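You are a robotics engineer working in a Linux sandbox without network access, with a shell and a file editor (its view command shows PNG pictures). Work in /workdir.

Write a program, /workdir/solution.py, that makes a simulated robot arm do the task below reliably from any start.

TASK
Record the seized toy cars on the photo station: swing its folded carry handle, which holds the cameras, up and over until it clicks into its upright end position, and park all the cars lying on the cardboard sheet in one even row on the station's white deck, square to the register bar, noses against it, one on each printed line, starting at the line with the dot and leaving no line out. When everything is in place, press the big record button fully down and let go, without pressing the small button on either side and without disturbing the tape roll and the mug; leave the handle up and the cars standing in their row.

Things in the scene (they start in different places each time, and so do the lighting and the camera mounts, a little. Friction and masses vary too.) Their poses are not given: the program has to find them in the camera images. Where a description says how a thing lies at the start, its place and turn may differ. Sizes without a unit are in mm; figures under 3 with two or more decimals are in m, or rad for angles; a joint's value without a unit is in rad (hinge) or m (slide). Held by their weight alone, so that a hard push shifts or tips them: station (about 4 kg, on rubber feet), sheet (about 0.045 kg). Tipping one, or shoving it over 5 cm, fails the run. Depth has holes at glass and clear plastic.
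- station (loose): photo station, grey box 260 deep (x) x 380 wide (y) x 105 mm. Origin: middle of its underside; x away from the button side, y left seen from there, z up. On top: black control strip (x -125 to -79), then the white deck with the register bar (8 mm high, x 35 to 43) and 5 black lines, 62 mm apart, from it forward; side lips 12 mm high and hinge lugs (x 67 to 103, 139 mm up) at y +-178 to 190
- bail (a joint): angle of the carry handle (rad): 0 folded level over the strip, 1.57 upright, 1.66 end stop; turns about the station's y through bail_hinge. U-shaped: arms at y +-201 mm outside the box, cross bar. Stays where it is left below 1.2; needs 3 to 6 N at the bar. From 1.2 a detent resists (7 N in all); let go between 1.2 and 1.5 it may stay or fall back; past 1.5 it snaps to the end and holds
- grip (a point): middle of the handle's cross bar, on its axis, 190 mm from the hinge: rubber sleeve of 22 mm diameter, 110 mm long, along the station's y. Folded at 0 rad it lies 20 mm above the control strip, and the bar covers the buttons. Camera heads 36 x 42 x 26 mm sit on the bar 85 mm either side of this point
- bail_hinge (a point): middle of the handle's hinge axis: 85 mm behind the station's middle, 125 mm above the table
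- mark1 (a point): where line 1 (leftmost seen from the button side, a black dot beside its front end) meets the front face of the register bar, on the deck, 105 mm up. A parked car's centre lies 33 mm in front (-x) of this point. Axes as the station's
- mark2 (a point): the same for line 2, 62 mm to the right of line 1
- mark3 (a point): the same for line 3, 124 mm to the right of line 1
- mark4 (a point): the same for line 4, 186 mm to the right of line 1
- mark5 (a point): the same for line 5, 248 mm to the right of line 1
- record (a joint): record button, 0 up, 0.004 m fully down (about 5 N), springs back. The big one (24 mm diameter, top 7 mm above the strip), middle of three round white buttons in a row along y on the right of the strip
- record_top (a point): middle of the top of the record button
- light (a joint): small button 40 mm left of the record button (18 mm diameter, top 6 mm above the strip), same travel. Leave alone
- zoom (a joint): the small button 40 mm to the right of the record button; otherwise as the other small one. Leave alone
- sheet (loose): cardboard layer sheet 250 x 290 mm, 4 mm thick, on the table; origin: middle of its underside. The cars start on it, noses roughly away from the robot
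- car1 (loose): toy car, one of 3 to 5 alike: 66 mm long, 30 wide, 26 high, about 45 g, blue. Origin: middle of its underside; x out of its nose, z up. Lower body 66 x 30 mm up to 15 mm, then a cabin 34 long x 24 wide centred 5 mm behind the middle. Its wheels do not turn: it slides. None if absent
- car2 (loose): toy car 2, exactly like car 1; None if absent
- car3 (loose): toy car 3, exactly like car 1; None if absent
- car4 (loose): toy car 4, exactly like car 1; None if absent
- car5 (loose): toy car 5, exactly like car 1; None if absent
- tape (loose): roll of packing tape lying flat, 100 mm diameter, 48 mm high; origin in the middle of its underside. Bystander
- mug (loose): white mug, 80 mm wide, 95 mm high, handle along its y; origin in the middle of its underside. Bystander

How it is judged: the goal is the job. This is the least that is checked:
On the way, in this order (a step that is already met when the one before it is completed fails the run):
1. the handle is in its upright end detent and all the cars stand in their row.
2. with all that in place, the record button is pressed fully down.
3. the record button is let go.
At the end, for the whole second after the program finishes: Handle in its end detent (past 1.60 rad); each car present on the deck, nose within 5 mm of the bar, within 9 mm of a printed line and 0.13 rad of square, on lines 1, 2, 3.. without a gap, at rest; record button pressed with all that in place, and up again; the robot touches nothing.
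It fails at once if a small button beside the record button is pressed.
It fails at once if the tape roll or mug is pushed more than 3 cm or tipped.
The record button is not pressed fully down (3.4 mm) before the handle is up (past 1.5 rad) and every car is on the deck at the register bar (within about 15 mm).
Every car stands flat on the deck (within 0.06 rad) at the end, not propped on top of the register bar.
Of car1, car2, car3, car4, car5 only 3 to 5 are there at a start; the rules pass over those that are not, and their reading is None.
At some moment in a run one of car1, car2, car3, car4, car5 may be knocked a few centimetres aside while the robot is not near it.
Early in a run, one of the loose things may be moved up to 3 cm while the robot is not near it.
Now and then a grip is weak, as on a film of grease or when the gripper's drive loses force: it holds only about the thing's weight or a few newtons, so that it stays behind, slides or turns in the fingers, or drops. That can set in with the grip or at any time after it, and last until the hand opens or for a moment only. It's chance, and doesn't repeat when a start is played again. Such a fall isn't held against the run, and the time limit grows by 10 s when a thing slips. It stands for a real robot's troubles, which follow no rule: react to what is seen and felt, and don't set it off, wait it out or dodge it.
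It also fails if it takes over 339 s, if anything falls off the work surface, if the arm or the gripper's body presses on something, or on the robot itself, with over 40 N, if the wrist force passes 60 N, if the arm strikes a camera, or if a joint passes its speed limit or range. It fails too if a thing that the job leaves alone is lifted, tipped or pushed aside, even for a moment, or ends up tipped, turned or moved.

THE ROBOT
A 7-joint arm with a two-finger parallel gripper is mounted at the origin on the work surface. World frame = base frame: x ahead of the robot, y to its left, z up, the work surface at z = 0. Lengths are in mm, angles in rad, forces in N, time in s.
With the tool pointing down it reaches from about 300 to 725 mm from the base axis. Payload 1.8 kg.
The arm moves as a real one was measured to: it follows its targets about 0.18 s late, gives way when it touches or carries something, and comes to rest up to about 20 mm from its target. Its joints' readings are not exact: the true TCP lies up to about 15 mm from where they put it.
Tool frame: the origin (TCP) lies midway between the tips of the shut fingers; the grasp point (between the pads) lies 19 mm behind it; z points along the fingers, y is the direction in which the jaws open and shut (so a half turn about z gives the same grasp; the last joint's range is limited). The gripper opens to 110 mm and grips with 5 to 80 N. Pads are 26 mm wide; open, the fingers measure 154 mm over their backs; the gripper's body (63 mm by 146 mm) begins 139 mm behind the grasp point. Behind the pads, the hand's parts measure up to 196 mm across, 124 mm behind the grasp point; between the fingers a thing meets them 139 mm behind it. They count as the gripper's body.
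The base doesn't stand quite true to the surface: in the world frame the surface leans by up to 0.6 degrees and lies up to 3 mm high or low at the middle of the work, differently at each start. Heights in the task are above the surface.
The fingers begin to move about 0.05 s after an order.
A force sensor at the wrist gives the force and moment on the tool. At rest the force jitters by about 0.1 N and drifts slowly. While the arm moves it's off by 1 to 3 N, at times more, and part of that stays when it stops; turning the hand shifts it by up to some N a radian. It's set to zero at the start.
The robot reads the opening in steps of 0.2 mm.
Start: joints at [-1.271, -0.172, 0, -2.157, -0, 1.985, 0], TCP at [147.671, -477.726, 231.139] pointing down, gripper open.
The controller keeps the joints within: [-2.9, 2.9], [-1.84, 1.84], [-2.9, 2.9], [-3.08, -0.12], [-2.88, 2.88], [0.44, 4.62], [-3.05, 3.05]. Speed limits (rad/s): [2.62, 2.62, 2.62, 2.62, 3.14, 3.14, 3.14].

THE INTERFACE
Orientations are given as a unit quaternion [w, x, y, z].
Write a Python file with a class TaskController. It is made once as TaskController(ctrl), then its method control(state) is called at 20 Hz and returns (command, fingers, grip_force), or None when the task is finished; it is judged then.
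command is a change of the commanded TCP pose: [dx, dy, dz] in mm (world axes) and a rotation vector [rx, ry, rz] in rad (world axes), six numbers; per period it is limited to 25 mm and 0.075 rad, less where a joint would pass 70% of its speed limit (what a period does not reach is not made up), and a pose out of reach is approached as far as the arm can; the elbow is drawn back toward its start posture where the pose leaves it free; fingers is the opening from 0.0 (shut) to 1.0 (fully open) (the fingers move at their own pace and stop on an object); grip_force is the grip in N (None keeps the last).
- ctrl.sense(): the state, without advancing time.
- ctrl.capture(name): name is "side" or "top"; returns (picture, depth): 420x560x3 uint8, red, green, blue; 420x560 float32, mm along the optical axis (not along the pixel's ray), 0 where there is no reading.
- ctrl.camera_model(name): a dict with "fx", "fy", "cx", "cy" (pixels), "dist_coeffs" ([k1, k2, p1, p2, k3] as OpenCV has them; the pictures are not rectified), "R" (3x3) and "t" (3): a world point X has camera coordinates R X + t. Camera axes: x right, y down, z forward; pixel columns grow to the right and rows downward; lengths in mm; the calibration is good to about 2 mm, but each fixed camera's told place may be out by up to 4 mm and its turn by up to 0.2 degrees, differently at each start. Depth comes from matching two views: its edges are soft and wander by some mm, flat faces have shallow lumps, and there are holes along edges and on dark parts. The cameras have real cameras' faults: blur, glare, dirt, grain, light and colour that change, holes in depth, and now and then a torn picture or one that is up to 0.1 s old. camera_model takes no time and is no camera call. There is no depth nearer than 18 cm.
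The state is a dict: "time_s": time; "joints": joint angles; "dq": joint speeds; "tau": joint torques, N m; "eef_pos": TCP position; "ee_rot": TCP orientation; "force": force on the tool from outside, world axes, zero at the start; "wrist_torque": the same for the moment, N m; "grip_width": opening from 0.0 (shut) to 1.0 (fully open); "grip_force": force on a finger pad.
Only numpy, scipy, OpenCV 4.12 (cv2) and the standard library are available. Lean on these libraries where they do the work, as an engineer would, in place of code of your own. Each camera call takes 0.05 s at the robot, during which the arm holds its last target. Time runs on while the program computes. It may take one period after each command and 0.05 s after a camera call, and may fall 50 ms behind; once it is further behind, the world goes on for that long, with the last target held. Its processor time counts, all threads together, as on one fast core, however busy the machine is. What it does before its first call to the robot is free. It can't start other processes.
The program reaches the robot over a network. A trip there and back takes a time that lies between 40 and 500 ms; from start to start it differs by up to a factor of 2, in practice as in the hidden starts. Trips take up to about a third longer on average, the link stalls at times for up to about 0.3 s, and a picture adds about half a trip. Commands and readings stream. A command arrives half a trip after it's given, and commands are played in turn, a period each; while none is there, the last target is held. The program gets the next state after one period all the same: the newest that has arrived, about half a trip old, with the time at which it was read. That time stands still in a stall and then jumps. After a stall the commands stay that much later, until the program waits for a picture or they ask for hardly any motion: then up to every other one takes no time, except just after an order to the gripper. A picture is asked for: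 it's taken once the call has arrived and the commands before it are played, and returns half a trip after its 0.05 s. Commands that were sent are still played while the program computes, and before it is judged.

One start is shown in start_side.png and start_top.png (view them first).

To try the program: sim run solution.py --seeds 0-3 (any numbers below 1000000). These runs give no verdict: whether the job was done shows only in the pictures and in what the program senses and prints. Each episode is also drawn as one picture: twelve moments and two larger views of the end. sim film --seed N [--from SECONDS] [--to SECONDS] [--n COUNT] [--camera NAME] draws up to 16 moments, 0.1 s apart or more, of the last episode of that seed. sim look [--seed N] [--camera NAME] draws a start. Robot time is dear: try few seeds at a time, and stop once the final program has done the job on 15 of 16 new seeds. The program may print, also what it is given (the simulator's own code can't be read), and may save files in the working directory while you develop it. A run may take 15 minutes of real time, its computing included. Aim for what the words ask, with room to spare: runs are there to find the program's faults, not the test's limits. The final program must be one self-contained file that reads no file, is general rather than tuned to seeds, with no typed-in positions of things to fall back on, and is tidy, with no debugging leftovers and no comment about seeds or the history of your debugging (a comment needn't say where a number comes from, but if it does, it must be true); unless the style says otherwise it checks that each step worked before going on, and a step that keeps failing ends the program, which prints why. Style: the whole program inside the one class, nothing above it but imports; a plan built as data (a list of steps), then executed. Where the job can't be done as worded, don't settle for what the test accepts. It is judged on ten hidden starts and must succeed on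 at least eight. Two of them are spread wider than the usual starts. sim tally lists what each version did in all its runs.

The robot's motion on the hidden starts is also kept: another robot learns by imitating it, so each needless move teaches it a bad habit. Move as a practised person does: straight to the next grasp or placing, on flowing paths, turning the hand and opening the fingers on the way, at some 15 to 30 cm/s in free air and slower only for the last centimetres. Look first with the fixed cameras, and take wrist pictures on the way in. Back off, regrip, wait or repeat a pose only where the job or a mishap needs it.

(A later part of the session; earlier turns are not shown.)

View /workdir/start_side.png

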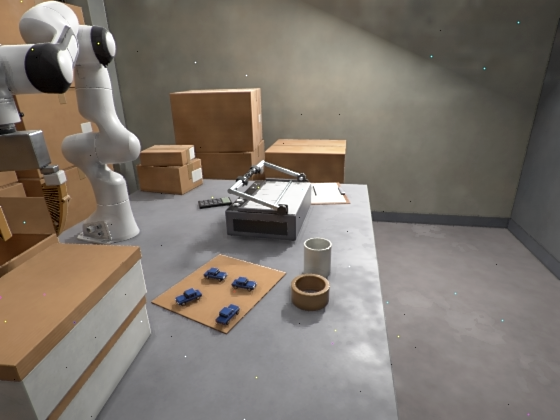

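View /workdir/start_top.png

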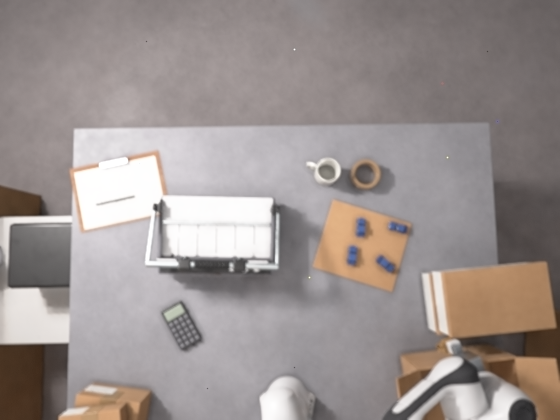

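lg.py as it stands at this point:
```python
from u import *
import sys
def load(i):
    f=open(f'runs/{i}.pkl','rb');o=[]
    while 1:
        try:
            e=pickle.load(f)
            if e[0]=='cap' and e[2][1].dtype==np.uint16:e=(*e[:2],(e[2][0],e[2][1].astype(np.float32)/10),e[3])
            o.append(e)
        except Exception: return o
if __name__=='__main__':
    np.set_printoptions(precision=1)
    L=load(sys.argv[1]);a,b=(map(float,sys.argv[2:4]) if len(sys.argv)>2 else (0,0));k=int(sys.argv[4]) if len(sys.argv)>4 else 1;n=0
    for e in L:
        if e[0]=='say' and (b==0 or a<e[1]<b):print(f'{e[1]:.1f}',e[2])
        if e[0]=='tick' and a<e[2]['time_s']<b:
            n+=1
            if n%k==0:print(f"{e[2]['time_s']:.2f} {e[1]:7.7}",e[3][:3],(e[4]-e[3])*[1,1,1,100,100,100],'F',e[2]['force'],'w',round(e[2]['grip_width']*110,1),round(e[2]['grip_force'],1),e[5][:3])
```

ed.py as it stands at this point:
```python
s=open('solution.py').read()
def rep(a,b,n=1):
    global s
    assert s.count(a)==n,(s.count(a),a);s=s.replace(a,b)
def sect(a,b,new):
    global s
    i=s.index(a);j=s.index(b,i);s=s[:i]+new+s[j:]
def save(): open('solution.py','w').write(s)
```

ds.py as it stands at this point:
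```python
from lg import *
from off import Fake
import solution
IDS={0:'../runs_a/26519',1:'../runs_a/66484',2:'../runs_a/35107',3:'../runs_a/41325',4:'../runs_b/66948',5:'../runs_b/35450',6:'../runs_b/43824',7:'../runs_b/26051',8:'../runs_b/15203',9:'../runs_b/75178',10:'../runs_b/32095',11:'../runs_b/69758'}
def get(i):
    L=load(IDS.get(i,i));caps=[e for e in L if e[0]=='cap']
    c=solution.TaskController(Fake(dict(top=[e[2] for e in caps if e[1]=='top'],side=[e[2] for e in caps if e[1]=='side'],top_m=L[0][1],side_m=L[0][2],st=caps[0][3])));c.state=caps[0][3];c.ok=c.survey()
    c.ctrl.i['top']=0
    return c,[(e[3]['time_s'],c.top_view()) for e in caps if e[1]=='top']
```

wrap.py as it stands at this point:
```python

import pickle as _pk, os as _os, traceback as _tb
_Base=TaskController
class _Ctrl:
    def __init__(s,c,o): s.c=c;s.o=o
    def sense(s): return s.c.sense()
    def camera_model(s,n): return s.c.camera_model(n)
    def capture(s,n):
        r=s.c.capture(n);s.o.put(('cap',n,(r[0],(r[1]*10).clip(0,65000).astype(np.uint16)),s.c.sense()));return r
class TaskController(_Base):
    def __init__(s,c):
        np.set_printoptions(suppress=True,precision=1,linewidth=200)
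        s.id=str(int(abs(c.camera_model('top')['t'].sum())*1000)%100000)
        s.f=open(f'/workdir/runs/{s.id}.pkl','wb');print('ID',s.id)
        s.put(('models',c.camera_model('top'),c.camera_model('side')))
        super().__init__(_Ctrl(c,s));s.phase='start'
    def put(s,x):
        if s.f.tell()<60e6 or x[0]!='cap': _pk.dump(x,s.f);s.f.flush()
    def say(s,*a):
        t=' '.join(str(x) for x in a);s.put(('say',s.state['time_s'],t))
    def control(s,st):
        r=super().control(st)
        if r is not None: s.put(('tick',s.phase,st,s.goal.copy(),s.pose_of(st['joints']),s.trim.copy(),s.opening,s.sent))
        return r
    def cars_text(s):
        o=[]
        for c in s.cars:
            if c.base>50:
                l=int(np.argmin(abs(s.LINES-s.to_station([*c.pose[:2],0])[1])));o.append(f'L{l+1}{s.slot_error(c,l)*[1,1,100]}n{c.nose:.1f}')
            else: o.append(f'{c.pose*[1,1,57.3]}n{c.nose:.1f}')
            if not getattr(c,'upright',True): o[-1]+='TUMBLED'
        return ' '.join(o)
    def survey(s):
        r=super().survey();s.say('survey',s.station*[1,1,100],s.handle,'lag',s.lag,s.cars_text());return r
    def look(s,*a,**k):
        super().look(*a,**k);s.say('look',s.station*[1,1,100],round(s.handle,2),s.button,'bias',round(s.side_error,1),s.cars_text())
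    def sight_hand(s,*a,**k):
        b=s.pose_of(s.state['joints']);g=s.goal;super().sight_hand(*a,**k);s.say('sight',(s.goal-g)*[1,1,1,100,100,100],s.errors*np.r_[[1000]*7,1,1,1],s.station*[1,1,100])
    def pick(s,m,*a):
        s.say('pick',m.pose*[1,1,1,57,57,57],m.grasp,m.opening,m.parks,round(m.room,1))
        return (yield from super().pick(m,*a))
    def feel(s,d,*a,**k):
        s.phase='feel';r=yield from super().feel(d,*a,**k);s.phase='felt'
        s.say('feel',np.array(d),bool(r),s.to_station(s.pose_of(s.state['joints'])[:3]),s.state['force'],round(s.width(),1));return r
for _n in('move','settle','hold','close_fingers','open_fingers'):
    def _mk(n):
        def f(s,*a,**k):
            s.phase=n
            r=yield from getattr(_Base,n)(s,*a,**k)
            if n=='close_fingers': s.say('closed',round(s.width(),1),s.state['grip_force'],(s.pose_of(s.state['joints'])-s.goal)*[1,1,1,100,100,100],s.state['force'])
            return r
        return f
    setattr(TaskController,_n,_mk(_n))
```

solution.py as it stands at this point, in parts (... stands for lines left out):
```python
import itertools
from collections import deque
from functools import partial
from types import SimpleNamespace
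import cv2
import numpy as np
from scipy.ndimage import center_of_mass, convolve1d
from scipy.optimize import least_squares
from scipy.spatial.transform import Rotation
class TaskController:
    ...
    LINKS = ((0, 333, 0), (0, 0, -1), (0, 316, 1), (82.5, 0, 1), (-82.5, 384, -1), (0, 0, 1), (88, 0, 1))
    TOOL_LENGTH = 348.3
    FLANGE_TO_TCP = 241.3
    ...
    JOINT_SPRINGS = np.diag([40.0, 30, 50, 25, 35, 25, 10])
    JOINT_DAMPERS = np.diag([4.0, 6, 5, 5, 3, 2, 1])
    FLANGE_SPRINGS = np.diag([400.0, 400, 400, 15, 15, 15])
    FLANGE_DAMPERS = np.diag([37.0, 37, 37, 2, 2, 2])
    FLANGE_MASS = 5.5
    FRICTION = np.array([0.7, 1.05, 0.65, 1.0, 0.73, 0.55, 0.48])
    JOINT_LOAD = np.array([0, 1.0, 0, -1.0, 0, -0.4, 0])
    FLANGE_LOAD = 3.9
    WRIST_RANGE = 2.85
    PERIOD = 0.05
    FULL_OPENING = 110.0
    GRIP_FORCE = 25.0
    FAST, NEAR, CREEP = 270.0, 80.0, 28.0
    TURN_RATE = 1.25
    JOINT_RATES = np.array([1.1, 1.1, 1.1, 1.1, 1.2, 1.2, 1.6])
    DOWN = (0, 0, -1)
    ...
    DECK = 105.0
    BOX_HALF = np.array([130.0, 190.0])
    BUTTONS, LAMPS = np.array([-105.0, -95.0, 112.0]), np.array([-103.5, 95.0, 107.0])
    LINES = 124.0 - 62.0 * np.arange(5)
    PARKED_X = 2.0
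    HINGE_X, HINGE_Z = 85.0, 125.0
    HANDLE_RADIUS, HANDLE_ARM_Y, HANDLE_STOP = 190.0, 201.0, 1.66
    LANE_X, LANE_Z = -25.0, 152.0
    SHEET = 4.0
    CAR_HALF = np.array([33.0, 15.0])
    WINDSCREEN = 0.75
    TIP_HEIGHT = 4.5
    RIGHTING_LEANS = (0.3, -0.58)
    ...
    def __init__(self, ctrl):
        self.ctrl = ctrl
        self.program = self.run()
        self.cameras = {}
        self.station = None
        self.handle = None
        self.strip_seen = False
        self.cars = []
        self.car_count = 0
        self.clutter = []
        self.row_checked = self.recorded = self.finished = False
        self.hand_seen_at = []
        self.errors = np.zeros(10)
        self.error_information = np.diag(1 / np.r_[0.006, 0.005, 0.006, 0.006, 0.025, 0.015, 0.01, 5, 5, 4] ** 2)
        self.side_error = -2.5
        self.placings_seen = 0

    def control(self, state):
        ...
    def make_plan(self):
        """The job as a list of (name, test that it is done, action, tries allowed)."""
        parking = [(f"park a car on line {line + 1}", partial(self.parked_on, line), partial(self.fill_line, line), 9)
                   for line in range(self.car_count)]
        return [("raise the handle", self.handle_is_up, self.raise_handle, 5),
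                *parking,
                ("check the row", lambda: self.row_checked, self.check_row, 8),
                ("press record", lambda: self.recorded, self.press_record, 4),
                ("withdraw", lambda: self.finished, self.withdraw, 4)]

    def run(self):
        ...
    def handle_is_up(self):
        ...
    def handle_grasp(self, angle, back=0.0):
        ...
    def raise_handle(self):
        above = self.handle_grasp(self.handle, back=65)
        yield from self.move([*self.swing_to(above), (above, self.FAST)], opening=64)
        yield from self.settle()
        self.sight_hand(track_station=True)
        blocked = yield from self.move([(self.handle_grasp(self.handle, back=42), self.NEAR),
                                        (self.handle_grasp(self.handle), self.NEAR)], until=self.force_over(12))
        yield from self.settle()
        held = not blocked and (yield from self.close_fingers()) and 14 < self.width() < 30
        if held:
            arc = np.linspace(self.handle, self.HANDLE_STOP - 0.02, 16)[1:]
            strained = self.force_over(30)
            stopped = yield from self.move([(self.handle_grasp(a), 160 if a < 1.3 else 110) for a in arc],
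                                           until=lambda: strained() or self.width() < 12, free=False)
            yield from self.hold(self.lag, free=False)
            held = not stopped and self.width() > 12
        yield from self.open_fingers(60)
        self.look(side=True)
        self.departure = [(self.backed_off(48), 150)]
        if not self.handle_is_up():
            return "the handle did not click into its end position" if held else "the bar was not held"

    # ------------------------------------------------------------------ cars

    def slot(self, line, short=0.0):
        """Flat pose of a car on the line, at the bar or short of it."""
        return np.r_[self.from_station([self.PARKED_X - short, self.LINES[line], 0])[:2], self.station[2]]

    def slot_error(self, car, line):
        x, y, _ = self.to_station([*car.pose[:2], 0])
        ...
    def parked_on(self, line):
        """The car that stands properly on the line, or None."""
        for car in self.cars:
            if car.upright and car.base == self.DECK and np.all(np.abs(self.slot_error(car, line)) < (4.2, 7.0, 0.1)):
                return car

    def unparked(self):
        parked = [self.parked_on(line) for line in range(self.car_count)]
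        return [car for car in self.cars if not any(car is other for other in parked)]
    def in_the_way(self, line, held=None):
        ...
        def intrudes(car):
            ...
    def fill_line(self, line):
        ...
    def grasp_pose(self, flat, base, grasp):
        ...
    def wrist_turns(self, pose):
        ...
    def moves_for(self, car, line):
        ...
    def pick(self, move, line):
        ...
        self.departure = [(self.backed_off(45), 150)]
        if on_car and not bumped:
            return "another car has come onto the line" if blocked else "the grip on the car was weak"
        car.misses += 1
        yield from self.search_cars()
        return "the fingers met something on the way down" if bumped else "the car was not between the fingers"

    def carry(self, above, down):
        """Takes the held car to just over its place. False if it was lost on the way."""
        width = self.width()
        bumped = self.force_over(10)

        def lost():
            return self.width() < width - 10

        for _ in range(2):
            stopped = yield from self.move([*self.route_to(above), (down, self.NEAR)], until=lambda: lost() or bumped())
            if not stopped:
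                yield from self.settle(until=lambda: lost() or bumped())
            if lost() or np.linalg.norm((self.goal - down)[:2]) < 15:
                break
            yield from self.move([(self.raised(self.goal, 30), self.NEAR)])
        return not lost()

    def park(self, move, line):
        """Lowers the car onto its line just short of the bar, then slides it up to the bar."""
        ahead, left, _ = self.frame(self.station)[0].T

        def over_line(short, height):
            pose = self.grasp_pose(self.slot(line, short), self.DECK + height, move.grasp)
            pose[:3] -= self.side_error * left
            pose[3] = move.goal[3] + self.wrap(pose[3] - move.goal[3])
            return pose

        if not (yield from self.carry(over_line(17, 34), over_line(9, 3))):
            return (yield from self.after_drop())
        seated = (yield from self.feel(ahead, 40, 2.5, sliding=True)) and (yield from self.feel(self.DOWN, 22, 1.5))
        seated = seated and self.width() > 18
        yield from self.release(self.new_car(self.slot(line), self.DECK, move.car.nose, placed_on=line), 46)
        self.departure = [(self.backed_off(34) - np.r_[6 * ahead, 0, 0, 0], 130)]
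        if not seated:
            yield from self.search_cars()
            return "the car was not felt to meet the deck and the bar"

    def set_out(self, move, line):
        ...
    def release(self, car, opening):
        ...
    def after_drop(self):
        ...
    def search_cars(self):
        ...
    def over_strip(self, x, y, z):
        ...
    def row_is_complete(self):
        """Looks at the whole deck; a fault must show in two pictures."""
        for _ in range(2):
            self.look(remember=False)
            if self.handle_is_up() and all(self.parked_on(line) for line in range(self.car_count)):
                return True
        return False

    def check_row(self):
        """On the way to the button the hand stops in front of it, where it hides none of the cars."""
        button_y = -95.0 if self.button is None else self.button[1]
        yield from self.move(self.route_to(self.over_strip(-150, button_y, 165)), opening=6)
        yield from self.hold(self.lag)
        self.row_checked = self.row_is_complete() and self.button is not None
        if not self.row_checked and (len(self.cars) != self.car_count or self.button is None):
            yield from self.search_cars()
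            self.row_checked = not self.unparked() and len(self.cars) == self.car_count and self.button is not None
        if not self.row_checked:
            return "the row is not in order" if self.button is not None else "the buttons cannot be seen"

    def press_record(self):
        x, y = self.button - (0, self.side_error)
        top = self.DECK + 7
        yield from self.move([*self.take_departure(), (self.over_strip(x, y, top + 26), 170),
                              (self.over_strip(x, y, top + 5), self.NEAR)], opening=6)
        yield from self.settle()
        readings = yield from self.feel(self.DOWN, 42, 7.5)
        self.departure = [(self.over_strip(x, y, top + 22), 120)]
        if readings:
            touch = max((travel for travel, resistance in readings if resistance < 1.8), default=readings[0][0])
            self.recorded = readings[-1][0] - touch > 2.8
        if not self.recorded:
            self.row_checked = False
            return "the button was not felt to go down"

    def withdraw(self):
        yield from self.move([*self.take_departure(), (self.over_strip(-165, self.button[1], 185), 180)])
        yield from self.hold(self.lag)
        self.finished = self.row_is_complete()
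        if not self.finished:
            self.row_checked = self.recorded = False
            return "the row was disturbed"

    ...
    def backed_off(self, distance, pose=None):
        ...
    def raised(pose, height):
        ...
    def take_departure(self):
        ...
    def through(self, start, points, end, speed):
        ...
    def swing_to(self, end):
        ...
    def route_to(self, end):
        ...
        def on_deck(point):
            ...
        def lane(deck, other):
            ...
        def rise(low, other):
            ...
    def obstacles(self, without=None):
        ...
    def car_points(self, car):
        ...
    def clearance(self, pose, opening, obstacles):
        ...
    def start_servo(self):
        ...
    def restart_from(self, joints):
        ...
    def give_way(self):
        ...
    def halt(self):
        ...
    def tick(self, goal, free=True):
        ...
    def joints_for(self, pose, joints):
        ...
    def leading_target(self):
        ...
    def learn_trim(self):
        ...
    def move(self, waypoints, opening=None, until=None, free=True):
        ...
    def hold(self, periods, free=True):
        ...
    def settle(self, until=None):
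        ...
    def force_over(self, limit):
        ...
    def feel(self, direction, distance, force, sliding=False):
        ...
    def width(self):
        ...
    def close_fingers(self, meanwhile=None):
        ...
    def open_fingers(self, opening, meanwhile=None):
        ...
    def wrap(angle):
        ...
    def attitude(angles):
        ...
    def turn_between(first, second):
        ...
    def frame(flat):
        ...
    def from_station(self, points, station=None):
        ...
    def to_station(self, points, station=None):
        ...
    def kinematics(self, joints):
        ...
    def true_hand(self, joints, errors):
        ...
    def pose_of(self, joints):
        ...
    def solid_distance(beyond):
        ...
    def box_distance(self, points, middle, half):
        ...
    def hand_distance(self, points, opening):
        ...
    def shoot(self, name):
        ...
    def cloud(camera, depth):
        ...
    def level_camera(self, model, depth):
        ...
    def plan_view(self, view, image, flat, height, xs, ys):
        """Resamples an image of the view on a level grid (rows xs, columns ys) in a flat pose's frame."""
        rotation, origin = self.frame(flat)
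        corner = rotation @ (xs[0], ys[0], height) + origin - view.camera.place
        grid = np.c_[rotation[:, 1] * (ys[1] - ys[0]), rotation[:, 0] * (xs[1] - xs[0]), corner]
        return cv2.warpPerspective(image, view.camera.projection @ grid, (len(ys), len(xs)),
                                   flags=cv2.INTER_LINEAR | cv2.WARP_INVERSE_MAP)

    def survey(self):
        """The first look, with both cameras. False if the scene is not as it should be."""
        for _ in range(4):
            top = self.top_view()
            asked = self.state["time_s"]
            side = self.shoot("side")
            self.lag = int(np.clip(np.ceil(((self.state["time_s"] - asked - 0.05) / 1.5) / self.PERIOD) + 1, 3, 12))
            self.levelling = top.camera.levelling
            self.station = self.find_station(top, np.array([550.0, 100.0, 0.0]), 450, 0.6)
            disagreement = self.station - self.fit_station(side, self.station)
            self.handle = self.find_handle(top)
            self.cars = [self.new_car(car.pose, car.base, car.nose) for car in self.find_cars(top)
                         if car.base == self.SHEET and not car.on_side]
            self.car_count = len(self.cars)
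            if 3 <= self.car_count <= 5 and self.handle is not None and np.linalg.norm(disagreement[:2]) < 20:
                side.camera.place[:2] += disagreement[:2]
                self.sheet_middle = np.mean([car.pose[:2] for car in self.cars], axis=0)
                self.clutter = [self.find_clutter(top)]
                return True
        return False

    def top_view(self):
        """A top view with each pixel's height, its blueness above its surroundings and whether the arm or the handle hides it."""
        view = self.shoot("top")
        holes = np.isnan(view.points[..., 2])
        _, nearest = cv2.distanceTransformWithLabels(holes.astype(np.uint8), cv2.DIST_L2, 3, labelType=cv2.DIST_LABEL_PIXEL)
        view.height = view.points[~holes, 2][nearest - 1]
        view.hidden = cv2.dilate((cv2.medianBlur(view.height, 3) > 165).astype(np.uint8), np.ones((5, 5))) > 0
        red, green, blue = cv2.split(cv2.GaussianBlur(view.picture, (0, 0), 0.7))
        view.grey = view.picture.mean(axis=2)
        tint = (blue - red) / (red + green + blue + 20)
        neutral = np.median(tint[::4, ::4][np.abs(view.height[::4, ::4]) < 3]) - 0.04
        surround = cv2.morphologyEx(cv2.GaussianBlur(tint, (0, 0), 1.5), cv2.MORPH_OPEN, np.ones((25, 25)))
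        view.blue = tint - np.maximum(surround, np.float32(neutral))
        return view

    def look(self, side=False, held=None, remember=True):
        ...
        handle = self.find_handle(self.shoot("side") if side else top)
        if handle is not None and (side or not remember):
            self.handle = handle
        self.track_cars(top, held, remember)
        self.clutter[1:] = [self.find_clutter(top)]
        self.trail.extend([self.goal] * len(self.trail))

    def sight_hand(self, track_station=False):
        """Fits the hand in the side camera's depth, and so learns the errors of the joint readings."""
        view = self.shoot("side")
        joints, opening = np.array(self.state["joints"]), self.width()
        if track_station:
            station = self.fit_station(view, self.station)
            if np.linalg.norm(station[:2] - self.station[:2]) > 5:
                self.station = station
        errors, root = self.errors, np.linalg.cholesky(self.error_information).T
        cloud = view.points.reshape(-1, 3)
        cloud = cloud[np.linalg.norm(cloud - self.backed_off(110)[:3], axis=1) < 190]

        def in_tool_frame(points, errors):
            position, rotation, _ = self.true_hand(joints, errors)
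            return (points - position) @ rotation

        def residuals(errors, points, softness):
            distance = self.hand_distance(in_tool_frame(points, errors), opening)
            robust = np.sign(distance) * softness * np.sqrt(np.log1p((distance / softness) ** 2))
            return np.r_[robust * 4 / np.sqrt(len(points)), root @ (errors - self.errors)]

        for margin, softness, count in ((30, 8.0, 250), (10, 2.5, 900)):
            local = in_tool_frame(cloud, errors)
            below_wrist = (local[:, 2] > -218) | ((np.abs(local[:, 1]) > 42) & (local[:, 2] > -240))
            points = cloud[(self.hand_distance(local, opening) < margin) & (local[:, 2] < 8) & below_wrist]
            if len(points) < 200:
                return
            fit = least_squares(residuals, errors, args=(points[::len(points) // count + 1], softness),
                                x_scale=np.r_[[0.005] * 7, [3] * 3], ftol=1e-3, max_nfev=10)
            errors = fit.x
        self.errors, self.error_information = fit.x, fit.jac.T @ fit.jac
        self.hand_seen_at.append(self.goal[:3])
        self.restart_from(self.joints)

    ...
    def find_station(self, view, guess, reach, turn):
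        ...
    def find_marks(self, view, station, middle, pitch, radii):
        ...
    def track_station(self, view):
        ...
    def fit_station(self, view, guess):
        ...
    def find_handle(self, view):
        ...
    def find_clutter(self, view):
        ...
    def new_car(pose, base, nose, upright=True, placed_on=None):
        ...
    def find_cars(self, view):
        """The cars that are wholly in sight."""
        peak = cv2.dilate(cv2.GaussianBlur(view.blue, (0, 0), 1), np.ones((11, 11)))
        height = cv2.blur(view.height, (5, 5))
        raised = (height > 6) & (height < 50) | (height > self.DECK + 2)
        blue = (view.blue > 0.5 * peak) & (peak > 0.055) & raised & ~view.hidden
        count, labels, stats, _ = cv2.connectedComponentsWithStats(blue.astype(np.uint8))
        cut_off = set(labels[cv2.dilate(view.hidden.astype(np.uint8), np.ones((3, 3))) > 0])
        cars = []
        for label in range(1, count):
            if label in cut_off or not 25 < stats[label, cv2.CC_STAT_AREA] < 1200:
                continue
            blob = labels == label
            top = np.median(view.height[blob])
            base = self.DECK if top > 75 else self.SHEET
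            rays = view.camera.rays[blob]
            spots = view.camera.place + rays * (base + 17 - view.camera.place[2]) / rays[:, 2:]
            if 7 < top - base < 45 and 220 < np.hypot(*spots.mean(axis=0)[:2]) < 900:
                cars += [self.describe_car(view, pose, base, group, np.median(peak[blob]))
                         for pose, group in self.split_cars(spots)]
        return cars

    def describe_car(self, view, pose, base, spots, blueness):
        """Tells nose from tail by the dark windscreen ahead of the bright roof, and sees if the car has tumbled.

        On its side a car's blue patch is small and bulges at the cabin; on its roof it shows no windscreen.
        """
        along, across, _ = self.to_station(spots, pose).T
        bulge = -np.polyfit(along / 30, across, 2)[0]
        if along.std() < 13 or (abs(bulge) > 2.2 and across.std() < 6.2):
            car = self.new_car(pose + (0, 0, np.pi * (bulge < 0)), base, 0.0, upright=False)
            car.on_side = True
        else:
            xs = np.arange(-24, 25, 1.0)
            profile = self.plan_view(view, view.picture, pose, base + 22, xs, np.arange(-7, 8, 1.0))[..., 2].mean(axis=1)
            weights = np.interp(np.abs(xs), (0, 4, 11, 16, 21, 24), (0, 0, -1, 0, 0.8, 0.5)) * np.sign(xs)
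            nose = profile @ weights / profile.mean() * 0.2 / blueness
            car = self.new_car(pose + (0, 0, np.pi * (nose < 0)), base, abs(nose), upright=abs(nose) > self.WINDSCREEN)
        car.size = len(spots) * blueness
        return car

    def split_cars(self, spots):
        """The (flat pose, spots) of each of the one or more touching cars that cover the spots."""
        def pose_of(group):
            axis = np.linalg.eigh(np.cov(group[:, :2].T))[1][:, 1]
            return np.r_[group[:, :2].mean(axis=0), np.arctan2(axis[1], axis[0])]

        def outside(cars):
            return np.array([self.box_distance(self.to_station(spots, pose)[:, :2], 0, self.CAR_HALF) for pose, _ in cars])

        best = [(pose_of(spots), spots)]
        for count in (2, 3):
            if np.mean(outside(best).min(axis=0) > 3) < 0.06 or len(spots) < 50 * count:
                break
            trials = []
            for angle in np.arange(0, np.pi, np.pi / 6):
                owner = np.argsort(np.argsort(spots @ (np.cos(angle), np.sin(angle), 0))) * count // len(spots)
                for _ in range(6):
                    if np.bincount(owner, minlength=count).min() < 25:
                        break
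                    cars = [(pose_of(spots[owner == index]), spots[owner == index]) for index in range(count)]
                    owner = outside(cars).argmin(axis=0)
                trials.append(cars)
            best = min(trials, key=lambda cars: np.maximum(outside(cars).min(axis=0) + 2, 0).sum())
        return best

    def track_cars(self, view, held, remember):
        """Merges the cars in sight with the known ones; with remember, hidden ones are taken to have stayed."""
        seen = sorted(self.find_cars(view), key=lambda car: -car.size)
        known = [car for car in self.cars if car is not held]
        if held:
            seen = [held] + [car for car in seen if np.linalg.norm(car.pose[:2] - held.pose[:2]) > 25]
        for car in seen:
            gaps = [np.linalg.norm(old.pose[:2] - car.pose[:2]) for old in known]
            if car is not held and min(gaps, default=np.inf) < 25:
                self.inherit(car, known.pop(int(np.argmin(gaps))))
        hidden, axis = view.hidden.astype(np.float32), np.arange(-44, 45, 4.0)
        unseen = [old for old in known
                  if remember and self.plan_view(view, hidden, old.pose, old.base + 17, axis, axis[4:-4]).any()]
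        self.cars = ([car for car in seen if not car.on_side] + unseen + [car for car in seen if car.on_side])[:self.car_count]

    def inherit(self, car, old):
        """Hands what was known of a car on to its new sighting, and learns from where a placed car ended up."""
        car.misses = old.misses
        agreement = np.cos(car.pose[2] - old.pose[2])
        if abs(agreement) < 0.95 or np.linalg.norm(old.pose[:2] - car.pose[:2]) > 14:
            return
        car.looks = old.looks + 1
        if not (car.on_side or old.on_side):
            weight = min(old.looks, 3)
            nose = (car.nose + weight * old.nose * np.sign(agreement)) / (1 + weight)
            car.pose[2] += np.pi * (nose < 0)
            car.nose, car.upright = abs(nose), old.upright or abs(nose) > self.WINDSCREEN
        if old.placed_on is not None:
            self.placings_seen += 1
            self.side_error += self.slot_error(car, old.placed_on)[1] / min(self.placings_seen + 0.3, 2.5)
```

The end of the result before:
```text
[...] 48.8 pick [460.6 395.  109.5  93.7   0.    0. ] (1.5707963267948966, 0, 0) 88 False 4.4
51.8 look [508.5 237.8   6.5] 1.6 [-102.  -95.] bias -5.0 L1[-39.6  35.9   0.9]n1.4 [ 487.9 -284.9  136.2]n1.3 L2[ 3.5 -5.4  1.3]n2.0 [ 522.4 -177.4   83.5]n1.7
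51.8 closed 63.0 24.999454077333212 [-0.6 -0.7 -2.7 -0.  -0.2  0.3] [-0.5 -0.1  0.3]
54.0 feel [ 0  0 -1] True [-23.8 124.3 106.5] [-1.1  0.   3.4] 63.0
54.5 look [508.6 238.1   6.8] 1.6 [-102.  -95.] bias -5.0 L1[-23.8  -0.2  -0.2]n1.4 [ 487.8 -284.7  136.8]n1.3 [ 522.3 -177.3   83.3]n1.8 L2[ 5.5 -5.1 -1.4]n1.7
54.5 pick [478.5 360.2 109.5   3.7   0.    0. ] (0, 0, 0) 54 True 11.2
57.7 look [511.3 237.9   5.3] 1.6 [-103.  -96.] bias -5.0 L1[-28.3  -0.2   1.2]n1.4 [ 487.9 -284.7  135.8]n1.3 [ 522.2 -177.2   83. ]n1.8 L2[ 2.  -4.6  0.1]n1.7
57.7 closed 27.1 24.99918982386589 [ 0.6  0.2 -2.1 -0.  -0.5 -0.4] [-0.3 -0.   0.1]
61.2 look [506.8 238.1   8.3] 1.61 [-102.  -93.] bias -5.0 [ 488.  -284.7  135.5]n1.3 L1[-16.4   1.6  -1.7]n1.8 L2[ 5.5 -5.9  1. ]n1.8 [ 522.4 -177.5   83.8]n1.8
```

```bash
cd /workdir && python3 lg.py 75178 23.4 26 2| cut -c1-170; python3 lg.py 75178 57.4 59.4 2| cut -c1-170;python3 lg.py 75178 4.2 5.3 2| cut -c1-170; python3 lg.py 69758 | grep -n -B3 -A3 '^7[3-6]\.' | cut -c1-150 | head -12
```

```text
23.47 move    [498.3 362.  111.2] [-0.5 -1.5 21.  -0.  -0.2 -0.2] F [-0.4 -0.2 -0.2] w 54.0 0.0 [-0.8  0.6 -0.1]
23.57 move    [498.3 362.  109.8] [-0.8 -1.7 14.1 -0.  -0.3 -0.2] F [-0.4 -0.   0.4] w 54.0 0.0 [-0.8  0.7 -0.1]
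23.67 move    [498.3 362.  109.5] [-0.6 -1.6  7.4 -0.  -0.3 -0.1] F [ 0.1  0.6 -0.4] w 54.0 0.0 [-0.7  0.9 -0. ]
23.77 settle  [498.3 362.  109.5] [-0.4 -1.4  2.6 -0.  -0.3 -0.1] F [-0.3  0.2 -0.7] w 54.0 0.0 [-0.7  1.  -0. ]
23.87 hold    [498.3 362.  109.5] [-0.2 -1.3  0.3 -0.  -0.3 -0.1] F [-0.2 -0.1 -0.4] w 54.0 0.0 [-0.7  1.  -0. ]
24.2 look [512.5 237.8   4.5] 1.59 [-104.  -97.] bias -2.5 L1[-10.6   0.6   4.5]n1.6 [ 488.2 -284.7  134.6]n1.3 [567.2 -89.   63.1]n1.7 [ 522.3 -177.1   81.8]n1.7
24.2 closed 27.6 24.997635930776596 [-0.5 -1.  -0.5 -0.  -0.3 -0. ] [-0.4 -0.1  0.8]
24.27 move    [498.3 362.  109.6] [-0.5 -1.1 -0.5 -0.  -0.3 -0. ] F [-0.4  0.1  1.4] w 27.6 25.0 [-0.7  1.  -0. ]
24.38 move    [498.3 362.  110.5] [-0.5 -1.  -1.4 -0.  -0.3 -0. ] F [-0.2  0.   0.5] w 28.9 5.5 [-0.7  1.  -0. ]
24.48 move    [498.3 362.  114. ] [-0.5 -1.1 -5.  -0.  -0.3 -0. ] F [-0.3 -0.   0.1] w 29.6 1.1 [-0.7  1.  -0. ]
24.57 move    [498.1 362.  121.1] [ -0.3  -1.1 -12.    0.1  -0.3  -0. ] F [-0.4 -0.2 -0. ] w 29.6 1.0 [-0.7  1.  -0. ]
24.68 move    [497.2 362.2 129.6] [  0.6  -1.3 -20.6   0.7  -0.2  -0. ] F [-0.3 -0.1  0.2] w 29.6 1.0 [-0.7  1.  -0. ]
24.77 move    [495.9 362.6 135.6] [  2.1  -1.6 -25.9   1.9  -0.3   0. ] F [-0.3  0.1 -0.9] w 29.6 1.0 [-0.7  1.  -0. ]
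24.88 move    [494.9 363.1 136.2] [  3.4  -1.9 -21.4   3.1  -0.3   0. ] F [-0.   0.5 -1.5] w 29.6 1.0 [-0.7  1.  -0. ]
24.98 move    [494.9 363.5 131.6] [ 3.1 -1.8 -8.   3.8 -0.2  0. ] F [0.2 0.7 0.2] w 24.9 0.0 [-0.7  1.  -0. ]
25.07 move    [495.4 363.6 128.3] [ 1.1 -1.9  3.9  3.2 -0.1 -0. ] F [0.1 0.2 1. ] w 16.2 0.0 [-0.7  1.1 -0. ]
25.18 move    [495.4 363.6 128.6] [-1.  -2.1  8.1  2.   0.1 -0.1] F [-0.6 -0.   1.1] w 2.0 0.0 [-0.7  1.1 -0. ]
25.27 move    [495.4 363.6 130.6] [-1.8 -1.9  5.4  0.8  0.1 -0.2] F [-0.9 -0.3  0.7] w 0.5 0.0 [-0.7  1.1 -0. ]
25.38 move    [495.2 363.1 135.6] [-1.3 -1.1 -4.4  0.1 -0.  -0.2] F [-0.3  0.2 -0.2] w 0.5 0.0 [-0.7  1.1 -0. ]
25.48 move    [494.  359.8 142.7] [  0.4   2.5 -13.3  -0.6  -0.1  -0.1] F [-0.9 -0.7  5.5] w 0.5 2.6 [-0.7  1.1 -0. ]
25.57 move    [490.1 351.7 150. ] [  4.6  10.9 -19.4  -2.4  -0.3   0. ] F [-0.8 -0.5  0.4] w 0.5 0.3 [-0.7  1.1 -0. ]
25.68 move    [481.6 338.9 156.8] [ 13.4  23.8 -24.2  -5.5  -0.3   0. ] F [ 0.  -0.2 -0.6] w 0.5 0.0 [-0.7  1.1 -0. ]
25.77 move    [468.1 323.8 164.1] [ 26.8  37.2 -26.5  -9.6  -0.2  -0.1] F [-0.4  0.3 -0.7] w 0.5 0.0 [-0.7  1.2 -0. ]
25.88 move    [450.6 309.3 173.8] [ 42.   46.2 -29.4 -13.2   0.1  -0.3] F [ 0.1  1.  -0. ] w 0.5 0.0 [-0.7  1.2 -0. ]
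25.98 move    [431.1 296.3 185.9] [ 56.   48.7 -34.7 -15.6   0.3  -0.4] F [1.  1.5 0.5] w 0.5 0.0 [-0.7  1.2 -0. ]
57.7 look [511.3 237.9   5.3] 1.6 [-103.  -96.] bias -5.0 L1[-28.3  -0.2   1.2]n1.4 [ 487.9 -284.7  135.8]n1.3 [ 522.2 -177.2   83. ]n1.8 L2[ 2.  -4.6  0.1]n1.7
57.7 closed 27.1 24.99918982386589 [ 0.6  0.2 -2.1 -0.  -0.5 -0.4] [-0.3 -0.   0.1]
57.82 move    [478.5 360.2 109.8] [ 0.6  0.2 -2.4 -0.  -0.5 -0.4] F [-0.3  0.1  0.1] w 29.6 1.5 [ 0.4  1.6 -1.8]
57.92 move    [478.5 360.2 111.8] [ 0.6  0.3 -4.4 -0.  -0.5 -0.4] F [-0.3 -0.  -0. ] w 29.6 1.0 [ 0.4  1.6 -1.8]
58.02 move    [478.6 360.2 117.2] [ 0.6  0.2 -9.8 -0.  -0.5 -0.4] F [-0.2  0.1  0.1] w 29.6 1.0 [ 0.4  1.6 -1.8]
58.12 move    [479.4 360.6 125.5] [ -0.2  -0.1 -18.2   0.1  -0.5  -0.4] F [-0.2  0.1  0. ] w 29.6 1.0 [ 0.4  1.6 -1.8]
58.22 move    [481.7 361.6 133.6] [ -2.5  -1.2 -26.2   0.3  -0.5  -0.4] F [-0.6 -0.1 -0.6] w 29.6 1.0 [ 0.4  1.6 -1.8]
58.32 move    [485.4 363.2 137.5] [ -6.   -2.6 -27.6   0.6  -0.6  -0.3] F [-0.3  0.2 -1.4] w 29.6 1.0 [ 0.4  1.6 -1.8]
58.42 move    [489.7 364.8 135.6] [ -9.5  -3.7 -18.3   0.9  -0.6  -0.3] F [ 0.6 -0.1 -0.8] w 29.4 0.9 [ 0.3  1.6 -1.8]
58.52 move    [493.2 365.8 129.5] [-11.6  -4.2  -2.6   1.   -0.5  -0.2] F [-0.6 -0.3  0.1] w 23.9 0.2 [ 0.1  1.5 -1.8]
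58.62 move    [494.6 366.1 126. ] [-10.6  -3.9   8.4   0.9  -0.4  -0.3] F [-0.7  0.3  0.5] w 7.5 0.0 [ 0.1  1.5 -1.7]
58.72 move    [494.6 366.1 126.4] [-7.5 -3.2 10.3  0.7 -0.3 -0.4] F [-0.4  0.1  0.9] w 1.0 0.0 [ 0.1  1.5 -1.7]
58.82 move    [494.6 366.1 128.4] [-4.2 -2.7  4.6  0.4 -0.1 -0.5] F [-0.4 -0.1  0.4] w 0.5 0.0 [ 0.1  1.5 -1.7]
58.92 move    [494.4 365.6 133.4] [-0.6 -1.1 -6.1  0.2 -0.2 -0.6] F [-1.9 -0.8  8.1] w 0.5 5.2 [ 0.1  1.5 -1.7]
59.02 move    [493.1 362.3 140.7] [  2.9   3.8 -11.7  -0.5  -0.6  -0.3] F [-0.1  0.2  4.1] w 0.5 1.7 [ 0.1  1.5 -1.7]
59.12 move    [488.9 354.1 148.4] [  8.2  12.9 -18.   -2.3  -0.8  -0.1] F [-0.3 -0.3  0.5] w 0.5 0.4 [ 0.1  1.5 -1.7]
59.22 move    [480.2 341.3 155.8] [ 16.7  25.6 -24.3  -5.4  -0.7  -0.1] F [ 0.3  0.1 -0.9] w 0.5 0.0 [ 0.1  1.5 -1.7]
59.32 move    [466.5 326.1 163.6] [ 29.1  38.8 -28.8  -9.6  -0.4  -0.2] F [ 0.4  0.8 -1. ] w 0.5 0.0 [-0.1  1.5 -1.7]
4.30 move    [411.7 223.5 189.7] [ 27.5 -64.7  24.5   2.2  -0.5  -0.4] F [ 0.  -0.1  0.6] w 64.0 0.0 [0. 0. 0.]
4.40 move    [408.8 229.6 187.2] [ 21.  -48.2  18.9   1.6  -0.5  -0.3] F [-0.   0.6 -0.2] w 64.0 0.0 [0. 0. 0.]
4.50 move    [407.9 231.5 186.5] [ 13.  -30.3  11.8   1.   -0.6  -0.1] F [-0.7  1.6 -0.3] w 64.0 0.0 [0.1 0.  0. ]
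4.60 move    [407.9 231.6 186.4] [  6.1 -15.6   5.8   0.4  -0.6   0.1] F [-0.5  1.4 -0.7] w 64.0 0.0 [0.1 0.1 0. ]
4.70 settle  [407.9 231.6 186.4] [ 1.9 -7.   2.   0.  -0.5  0.1] F [-0.3  0.3 -0.4] w 64.0 0.0 [0.2 0.1 0.1]
5.1 sight [ 2.8  8.  -0.2  0.3  1.   0.6] [ 2.2  0.5  2.1  1.2  8.7  8.3 -3.2  1.7  2.8 -1.2] [511.9 237.9   6. ]
4.80 move    [410.7 239.6 186.2] [ 0.1 -3.6  0.2 -0.1 -0.5  0.1] F [-0.2  0.1 -0.3] w 64.0 0.0 [0.3 0.2 0.1]
5.27 move    [410.7 239.6 186. ] [-0.9 -1.9 -0.6  0.1 -0.2 -0.3] F [-0.  -0.2 -0.1] w 64.0 0.0 [0.3 0.2 0.1]
46-68.3 look [521.1 249.8 -10.7] 1.64 [-103.  -93.] bias -1.7 L4[-0. -0.  0.]n1.5 [ 561.3 -175.9  127.6]n1.5 L3[ 1.7  1.9 -3.4]n1.6
47-70.9 look [520.8 250.1 -11.2] 1.65 [-103.  -94.] bias -1.0 L4[ 4.5  1.8 -2.2]n1.5 [ 560.8 -175.9  126.8]n1.5 L3[ 2.8  2.5 -1.2]n1.7 L2[ 3.4 -2.  -3
48-70.9 pick [520.5 189.6 109.5  -7.7   0.    0. ] (0, 0, 0) 54 True 7.4
49:73.6 look [520.8 250.1 -11.2] 1.65 [-103.  -94.] bias -1.0 L4[ 4.5  1.8 -2.2]n1.5 [ 561.1 -175.9  127.4]n1.5 L3[ 2.8  2.5 -1.2]n1.7 L2[ 3.4 -2.  -3
50:73.6 closed 27.6 24.99090626835823 [-0.6  0.2 -0.6  0.2 -0.2  0. ] [-0.6 -0.2  0.9]
51:76.9 look [520.7 250.3 -11.2] 1.65 [-103.  -94.] bias -1.0 L4[ 3.2  2.6 -3. ]n1.5 [ 560.8 -175.9  126.8]n1.5 L3[ 2.7  2.4 -2. ]n1.7 L2[ 3.4 -2.2 -1
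52:76.9 pick [ 560.8 -175.9    8.5  126.1    0.     0. ] (0, 0, 0) 54 True 15.9
53-80.4 look [521.2 249.9 -10.7] 1.65 [-103.  -93.] bias -1.0 [ 560.8 -175.9  126.8]n1.5 L4[ 1.5  2.  -3.6]n1.5 L3[ 1.2  1.7 -4. ]n1.7 L2[-13.4  -3.  
54-80.4 closed 26.9 24.99186046421528 [-1.9  1.5 -1.8 -0.1 -0.5  0.2] [-0.5  0.6  1.6]
55-84.5 feel [ 1.  -0.1  0. ] True [   5.3 -122.2  107.3] [-3.1  0.5  0.9] 26.9
```

```bash
cd /workdir && cat > e2.py <<'E'
from ed import *
rep('''        self.car_count = 0
''','''        self.counts_seen = [0, 0]
''')
rep("self.side_error = -2.5","self.side_error = 0.0")
sect('        parking = [(f"park','        return [("raise','''        parking = [(f"park a car on line {line + 1}", partial(self.line_is_done, line), partial(self.fill_line, line), 9)
                   for line in range(len(self.LINES))]
''')
rep('''    def slot(self, line, short=0.0):''','''    @property
    def car_count(self):
        """The most cars that two pictures have each shown."""
        return min(sorted(self.counts_seen)[-2], len(self.LINES))

    def slot(self, line, short=0.0):''')
rep('''            if car.upright and car.base == self.DECK and np.all(np.abs(self.slot_error(car, line)) < (4.2, 7.0, 0.1)):
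                return car
''','''            if car.upright and car.base == self.DECK and np.all(np.abs(self.slot_error(car, line)) < (4.2, 7.0, 0.1)):
                return car

    def line_is_done(self, line):
        return line >= self.car_count or self.parked_on(line) is not None
''')
sect('    def carry(','    def park(','''    def carry(self, above, down):
        """Takes the held car to just over its place. False if it was lost on the way.

        If the grip gives way as the car is being lifted, it is set back and gripped afresh.
        """
        start, width, bumped = self.goal, self.width(), self.force_over(10)

        def lost():
            return self.width() < width - 10

        def weak_at_lift():
            rising = self.trail[-1][2] >= self.trail[0][2] and np.linalg.norm(self.goal[:3] - start[:3]) < 20
            return rising and self.state["grip_force"] < 0.3 * self.GRIP_FORCE

        for _ in range(3):
            stopped = yield from self.move([*self.route_to(above), (down, self.NEAR)],
                                           until=lambda: lost() or bumped() or weak_at_lift())
            if stopped and not lost() and weak_at_lift():
                print(f"{self.state['time_s']:.1f} s: the grip gave way; gripping again.")
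                yield from self.move([(start, self.NEAR)])
                yield from self.open_fingers(width + 16)
                yield from self.close_fingers()
                self.departure = [(self.backed_off(40), 150)]
                continue
            if not stopped:
                yield from self.settle(until=lambda: lost() or bumped())
            if lost() or np.linalg.norm((self.goal - down)[:2]) < 15:
                return not lost()
            yield from self.move([(self.raised(self.goal, 30), self.NEAR)])
        return False

''')
sect('    def check_row(','    def press_record(','''    def check_row(self):
        """On the way to the button the hand stops in front of it, where it hides none of the cars."""
        yield from self.move(self.route_to(self.over_strip(-150, self.BUTTONS[1], 165)), opening=6)
        yield from self.hold(self.lag)
        self.row_checked = self.row_is_complete() and self.strip_seen
        if not self.row_checked and (len(self.cars) != self.car_count or not self.strip_seen):
            yield from self.search_cars()
            self.row_checked = not self.unparked() and len(self.cars) == self.car_count and self.strip_seen
        if not self.row_checked:
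            return "the row is not in order" if self.strip_seen else "the buttons cannot be seen"

''')
rep('''        x, y = self.button - (0, self.side_error)
        top = self.DECK + 7
''','''        x, y, top = self.BUTTONS - (0, self.side_error, 0)
''')
rep("self.over_strip(-165, self.button[1], 185)","self.over_strip(-165, self.BUTTONS[1], 185)")
rep("self.sight_hand(track_station=True)","self.sight_hand(with_station=True)")
rep("def sight_hand(self, track_station=False)","def sight_hand(self, with_station=False)")
rep("        if track_station:\n","        if with_station:\n")
sect('    def survey(','    def top_view(','''    def survey(self):
        """The first look, with both cameras. False if the scene is not as it should be."""
        for _ in range(4):
            top = self.top_view()
            asked = self.state["time_s"]
            side = self.shoot("side")
            self.lag = int(np.clip(np.ceil(((self.state["time_s"] - asked - 0.05) / 1.5) / self.PERIOD) + 1, 3, 12))
            self.levelling = top.camera.levelling
            self.station = self.find_station(top, np.array([550.0, 100.0, 0.0]), 450, 0.6)
            disagreement = self.station - self.fit_station(side, self.station)
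            self.handle = self.find_handle(top)
            for view in (top, self.top_view()):
                self.track_cars(view, held=None, remember=False)
            if len(self.cars) >= 3 and self.handle is not None and np.linalg.norm(disagreement[:2]) < 25:
                side.camera.place[:2] += disagreement[:2]
                self.sheet_middle = np.mean([car.pose[:2] for car in self.cars], axis=0)
                self.clutter = [self.find_clutter(top)]
                return True
        return False

''')
rep("(peak > 0.055)","(peak > 0.03)")
rep('''            if 7 < top - base < 45 and 220 < np.hypot(*spots.mean(axis=0)[:2]) < 900:
                cars += [self.describe_car(view, pose, base, group, np.median(peak[blob]))
                         for pose, group in self.split_cars(spots)]
        return cars
''','''            blueness = np.median(peak[blob])
            if 7 < top - base < 45 and 220 < np.hypot(*spots.mean(axis=0)[:2]) < 900:
                found = [self.describe_car(view, pose, base, group, blueness) for pose, group in self.split_cars(spots)]
                cars += [car for car in found if car.upright or blueness > 0.08]
        return cars
''')
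rep("if along.std() < 13 or (abs(bulge) > 2.2 and across.std() < 6.2):","if along.std() < 13 or (abs(bulge) > 4 and across.std() < 5.7):")
rep('''        best = [(pose_of(spots), spots)]
''','''        def misfit(cars):
            """How badly the cars cover the spots; it counts more if none heads as a known car there did."""
            turns = [abs(np.sin(pose[2] - old.pose[2])) for pose, _ in cars for old in self.cars
                     if np.linalg.norm(pose[:2] - old.pose[:2]) < 30]
            return (np.maximum(outside(cars).min(axis=0) + 2, 0).sum() + 20) * (1 + 2 * min(turns, default=0.5))

        best = [(pose_of(spots), spots)]
''')
rep("best = min(trials, key=lambda cars: np.maximum(outside(cars).min(axis=0) + 2, 0).sum())","best = min(trials, key=misfit)")
sect('    def track_cars(','    def inherit(','''    def track_cars(self, view, held, remember):
        """Merges the cars in sight with the known ones.

        A known car that is not found stays if the depth still shows it, or, with remember, if it is hidden.
        """
        seen = sorted(self.find_cars(view), key=lambda car: -car.size)
        self.counts_seen.append(sum(not car.on_side for car in seen))
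        known = [car for car in self.cars if car is not held]
        if held:
            seen = [held] + [car for car in seen if np.linalg.norm(car.pose[:2] - held.pose[:2]) > 25]
        for car in seen:
            gaps = [np.linalg.norm(old.pose[:2] - car.pose[:2]) for old in known]
            if car is not held and min(gaps, default=np.inf) < 25:
                self.inherit(car, known.pop(int(np.argmin(gaps))))

        def stays(car):
            axis = np.arange(-44, 45, 4.0)
            if self.plan_view(view, view.hidden.astype(np.float32), car.pose, car.base + 17, axis, axis[4:-4]).any():
                return remember
            heights = self.plan_view(view, view.height, car.pose, car.base + 17, axis[5:-5], axis[9:-9]) - car.base
            return np.mean((heights > 8) & (heights < 40)) > 0.85

        whole = [car for car in seen if not car.on_side]
        self.cars = (whole + [car for car in known if stays(car)] + [car for car in seen if car.on_side])[:self.car_count]

''')
save()
E
python3 e2.py; sed -i 's/s.button,/s.strip_seen,/' wrap.py
cat > st2.py <<'E'
from ds import *
for i in list(range(12))+['66484','35107']:
    c,vs=get(i);E=[];n=[];tum=[]
    for t,v in vs[1:]:
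        if t>8:c.handle=1.6;c.track_station(v)
        f=c.find_cars(v);c.track_cars(v,None,True);n.append(len(f));tum+=[(round(t),'S' if x.on_side else 'R') for x in f if not x.upright]
        for x in f:
            if x.base>50:
                l=int(np.argmin(abs(c.LINES-c.to_station([*x.pose[:2],0])[1])));e=c.slot_error(x,l)*[1,1,100]
                if abs(e[0])<12 and abs(e[1])<12: E.append(e)
    print(i,c.ok,c.car_count,n,tum)
    if E:E=np.array(E);print('     ',E.min(0),np.median(E,0),E.max(0))
E
python3 st2.py
```

```text
0 True 5 [5, 1, 4, 3, 3, 3, 2, 3, 2, 4, 2, 5, 5] []
      [-0.8  -3.56 -2.34] [ 0.17 -1.85  1.45] [1.08 3.3  3.79]
1 True 4 [4, 1, 3, 1, 2, 2, 1, 3, 4, 3, 1, 4, 4] []
      [ 0.46 -2.89 -3.11] [ 1.17 -0.63 -0.81] [1.55 1.9  2.64]
2 True 3 [3, 0, 2, 1, 1, 1, 2, 2, 0, 3, 3] []
      [-0.79 -8.04 -6.27] [ 0.04 -0.72 -1.96] [1.17 2.67 3.75]
3 True 4 [4, 1, 3, 1, 2, 2, 1, 3, 1, 4, 4] []
      [-0.19 -5.26 -3.99] [ 0.47 -1.65 -1.68] [1.12 0.13 0.89]
4 True 4 [4, 0, 3, 1, 2, 3, 1, 3, 1, 4, 4] []
      [-0.49 -1.62 -1.93] [ 0.28 -1.43  0.59] [0.7  0.33 1.67]
5 True 5 [5, 2, 4, 1, 4, 3, 2, 3, 2, 4, 2, 5, 5] []
      [-1.55 -4.65 -3.17] [-0.19 -0.46 -0.74] [0.54 1.85 2.71]
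6 True 4 [4, 1, 3, 2, 2, 2, 2, 1, 1, 1, 3, 0, 4, 4, 4, 0, 4, 0, 4, 4, 2, 2, 3, 3, 4, 2, 1, 4, 4] [(97, 'S'), (100, 'S'), (107, 'S'), (116, 'S'), (119, 'S'), (123, 'S')]
      [ -0.38  -2.61 -12.46] [ 0.62  0.16 -1.5 ] [1.71 7.2  1.85]
7 True 3 [3, 1, 2, 1, 1, 2, 0, 3, 3] []
      [-0.5  -2.41 -1.59] [-0.18 -1.03 -0.36] [ 0.   -0.07  0.74]
8 True 3 [3, 3, 3] []
9 True 4 [4, 1, 3, 3, 4, 3, 3, 2, 2, 2, 4, 3, 3, 2, 4, 3, 2, 2, 1, 2, 2, 3, 3, 2, 2, 3, 1] []
      [-1.97 -5.95 -4.74] [-0.86 -0.21  0.17] [1.65 5.74 4.81]
10 True 3 [3, 1, 2, 1, 1, 2, 0, 3, 3] []
      [ 0.31 -3.6  -1.77] [ 0.5  -0.67 -0.73] [0.8  0.34 0.83]
11 True 5 [5, 2, 4, 2, 3, 5, 4, 4, 3, 3, 3, 3, 4, 2, 3, 2, 5, 2, 5, 3, 1, 4, 5, 1, 2, 4, 5, 2, 2, 4, 5, 4, 4, 4, 5, 2, 2, 1, 0, 5, 4, 4, 5, 5] []
      [-5.64 -6.1  -6.28] [ 0.14 -0.09 -1.95] [2.01 3.39 1.36]
66484 True 4 [4, 4, 0, 4, 4] [(20, 'S'), (22, 'S')]
35107 True 3 [3, 2, 2, 3, 1, 1, 3, 2, 3, 1, 2, 1, 1, 2, 1, 1, 1, 2, 0, 3, 3] [(20, 'S'), (20, 'S'), (24, 'S'), (31, 'S')]
      [-0.63 -4.57 -5.15] [-0.23 -2.73 -2.83] [0.2  0.3  0.44]
```

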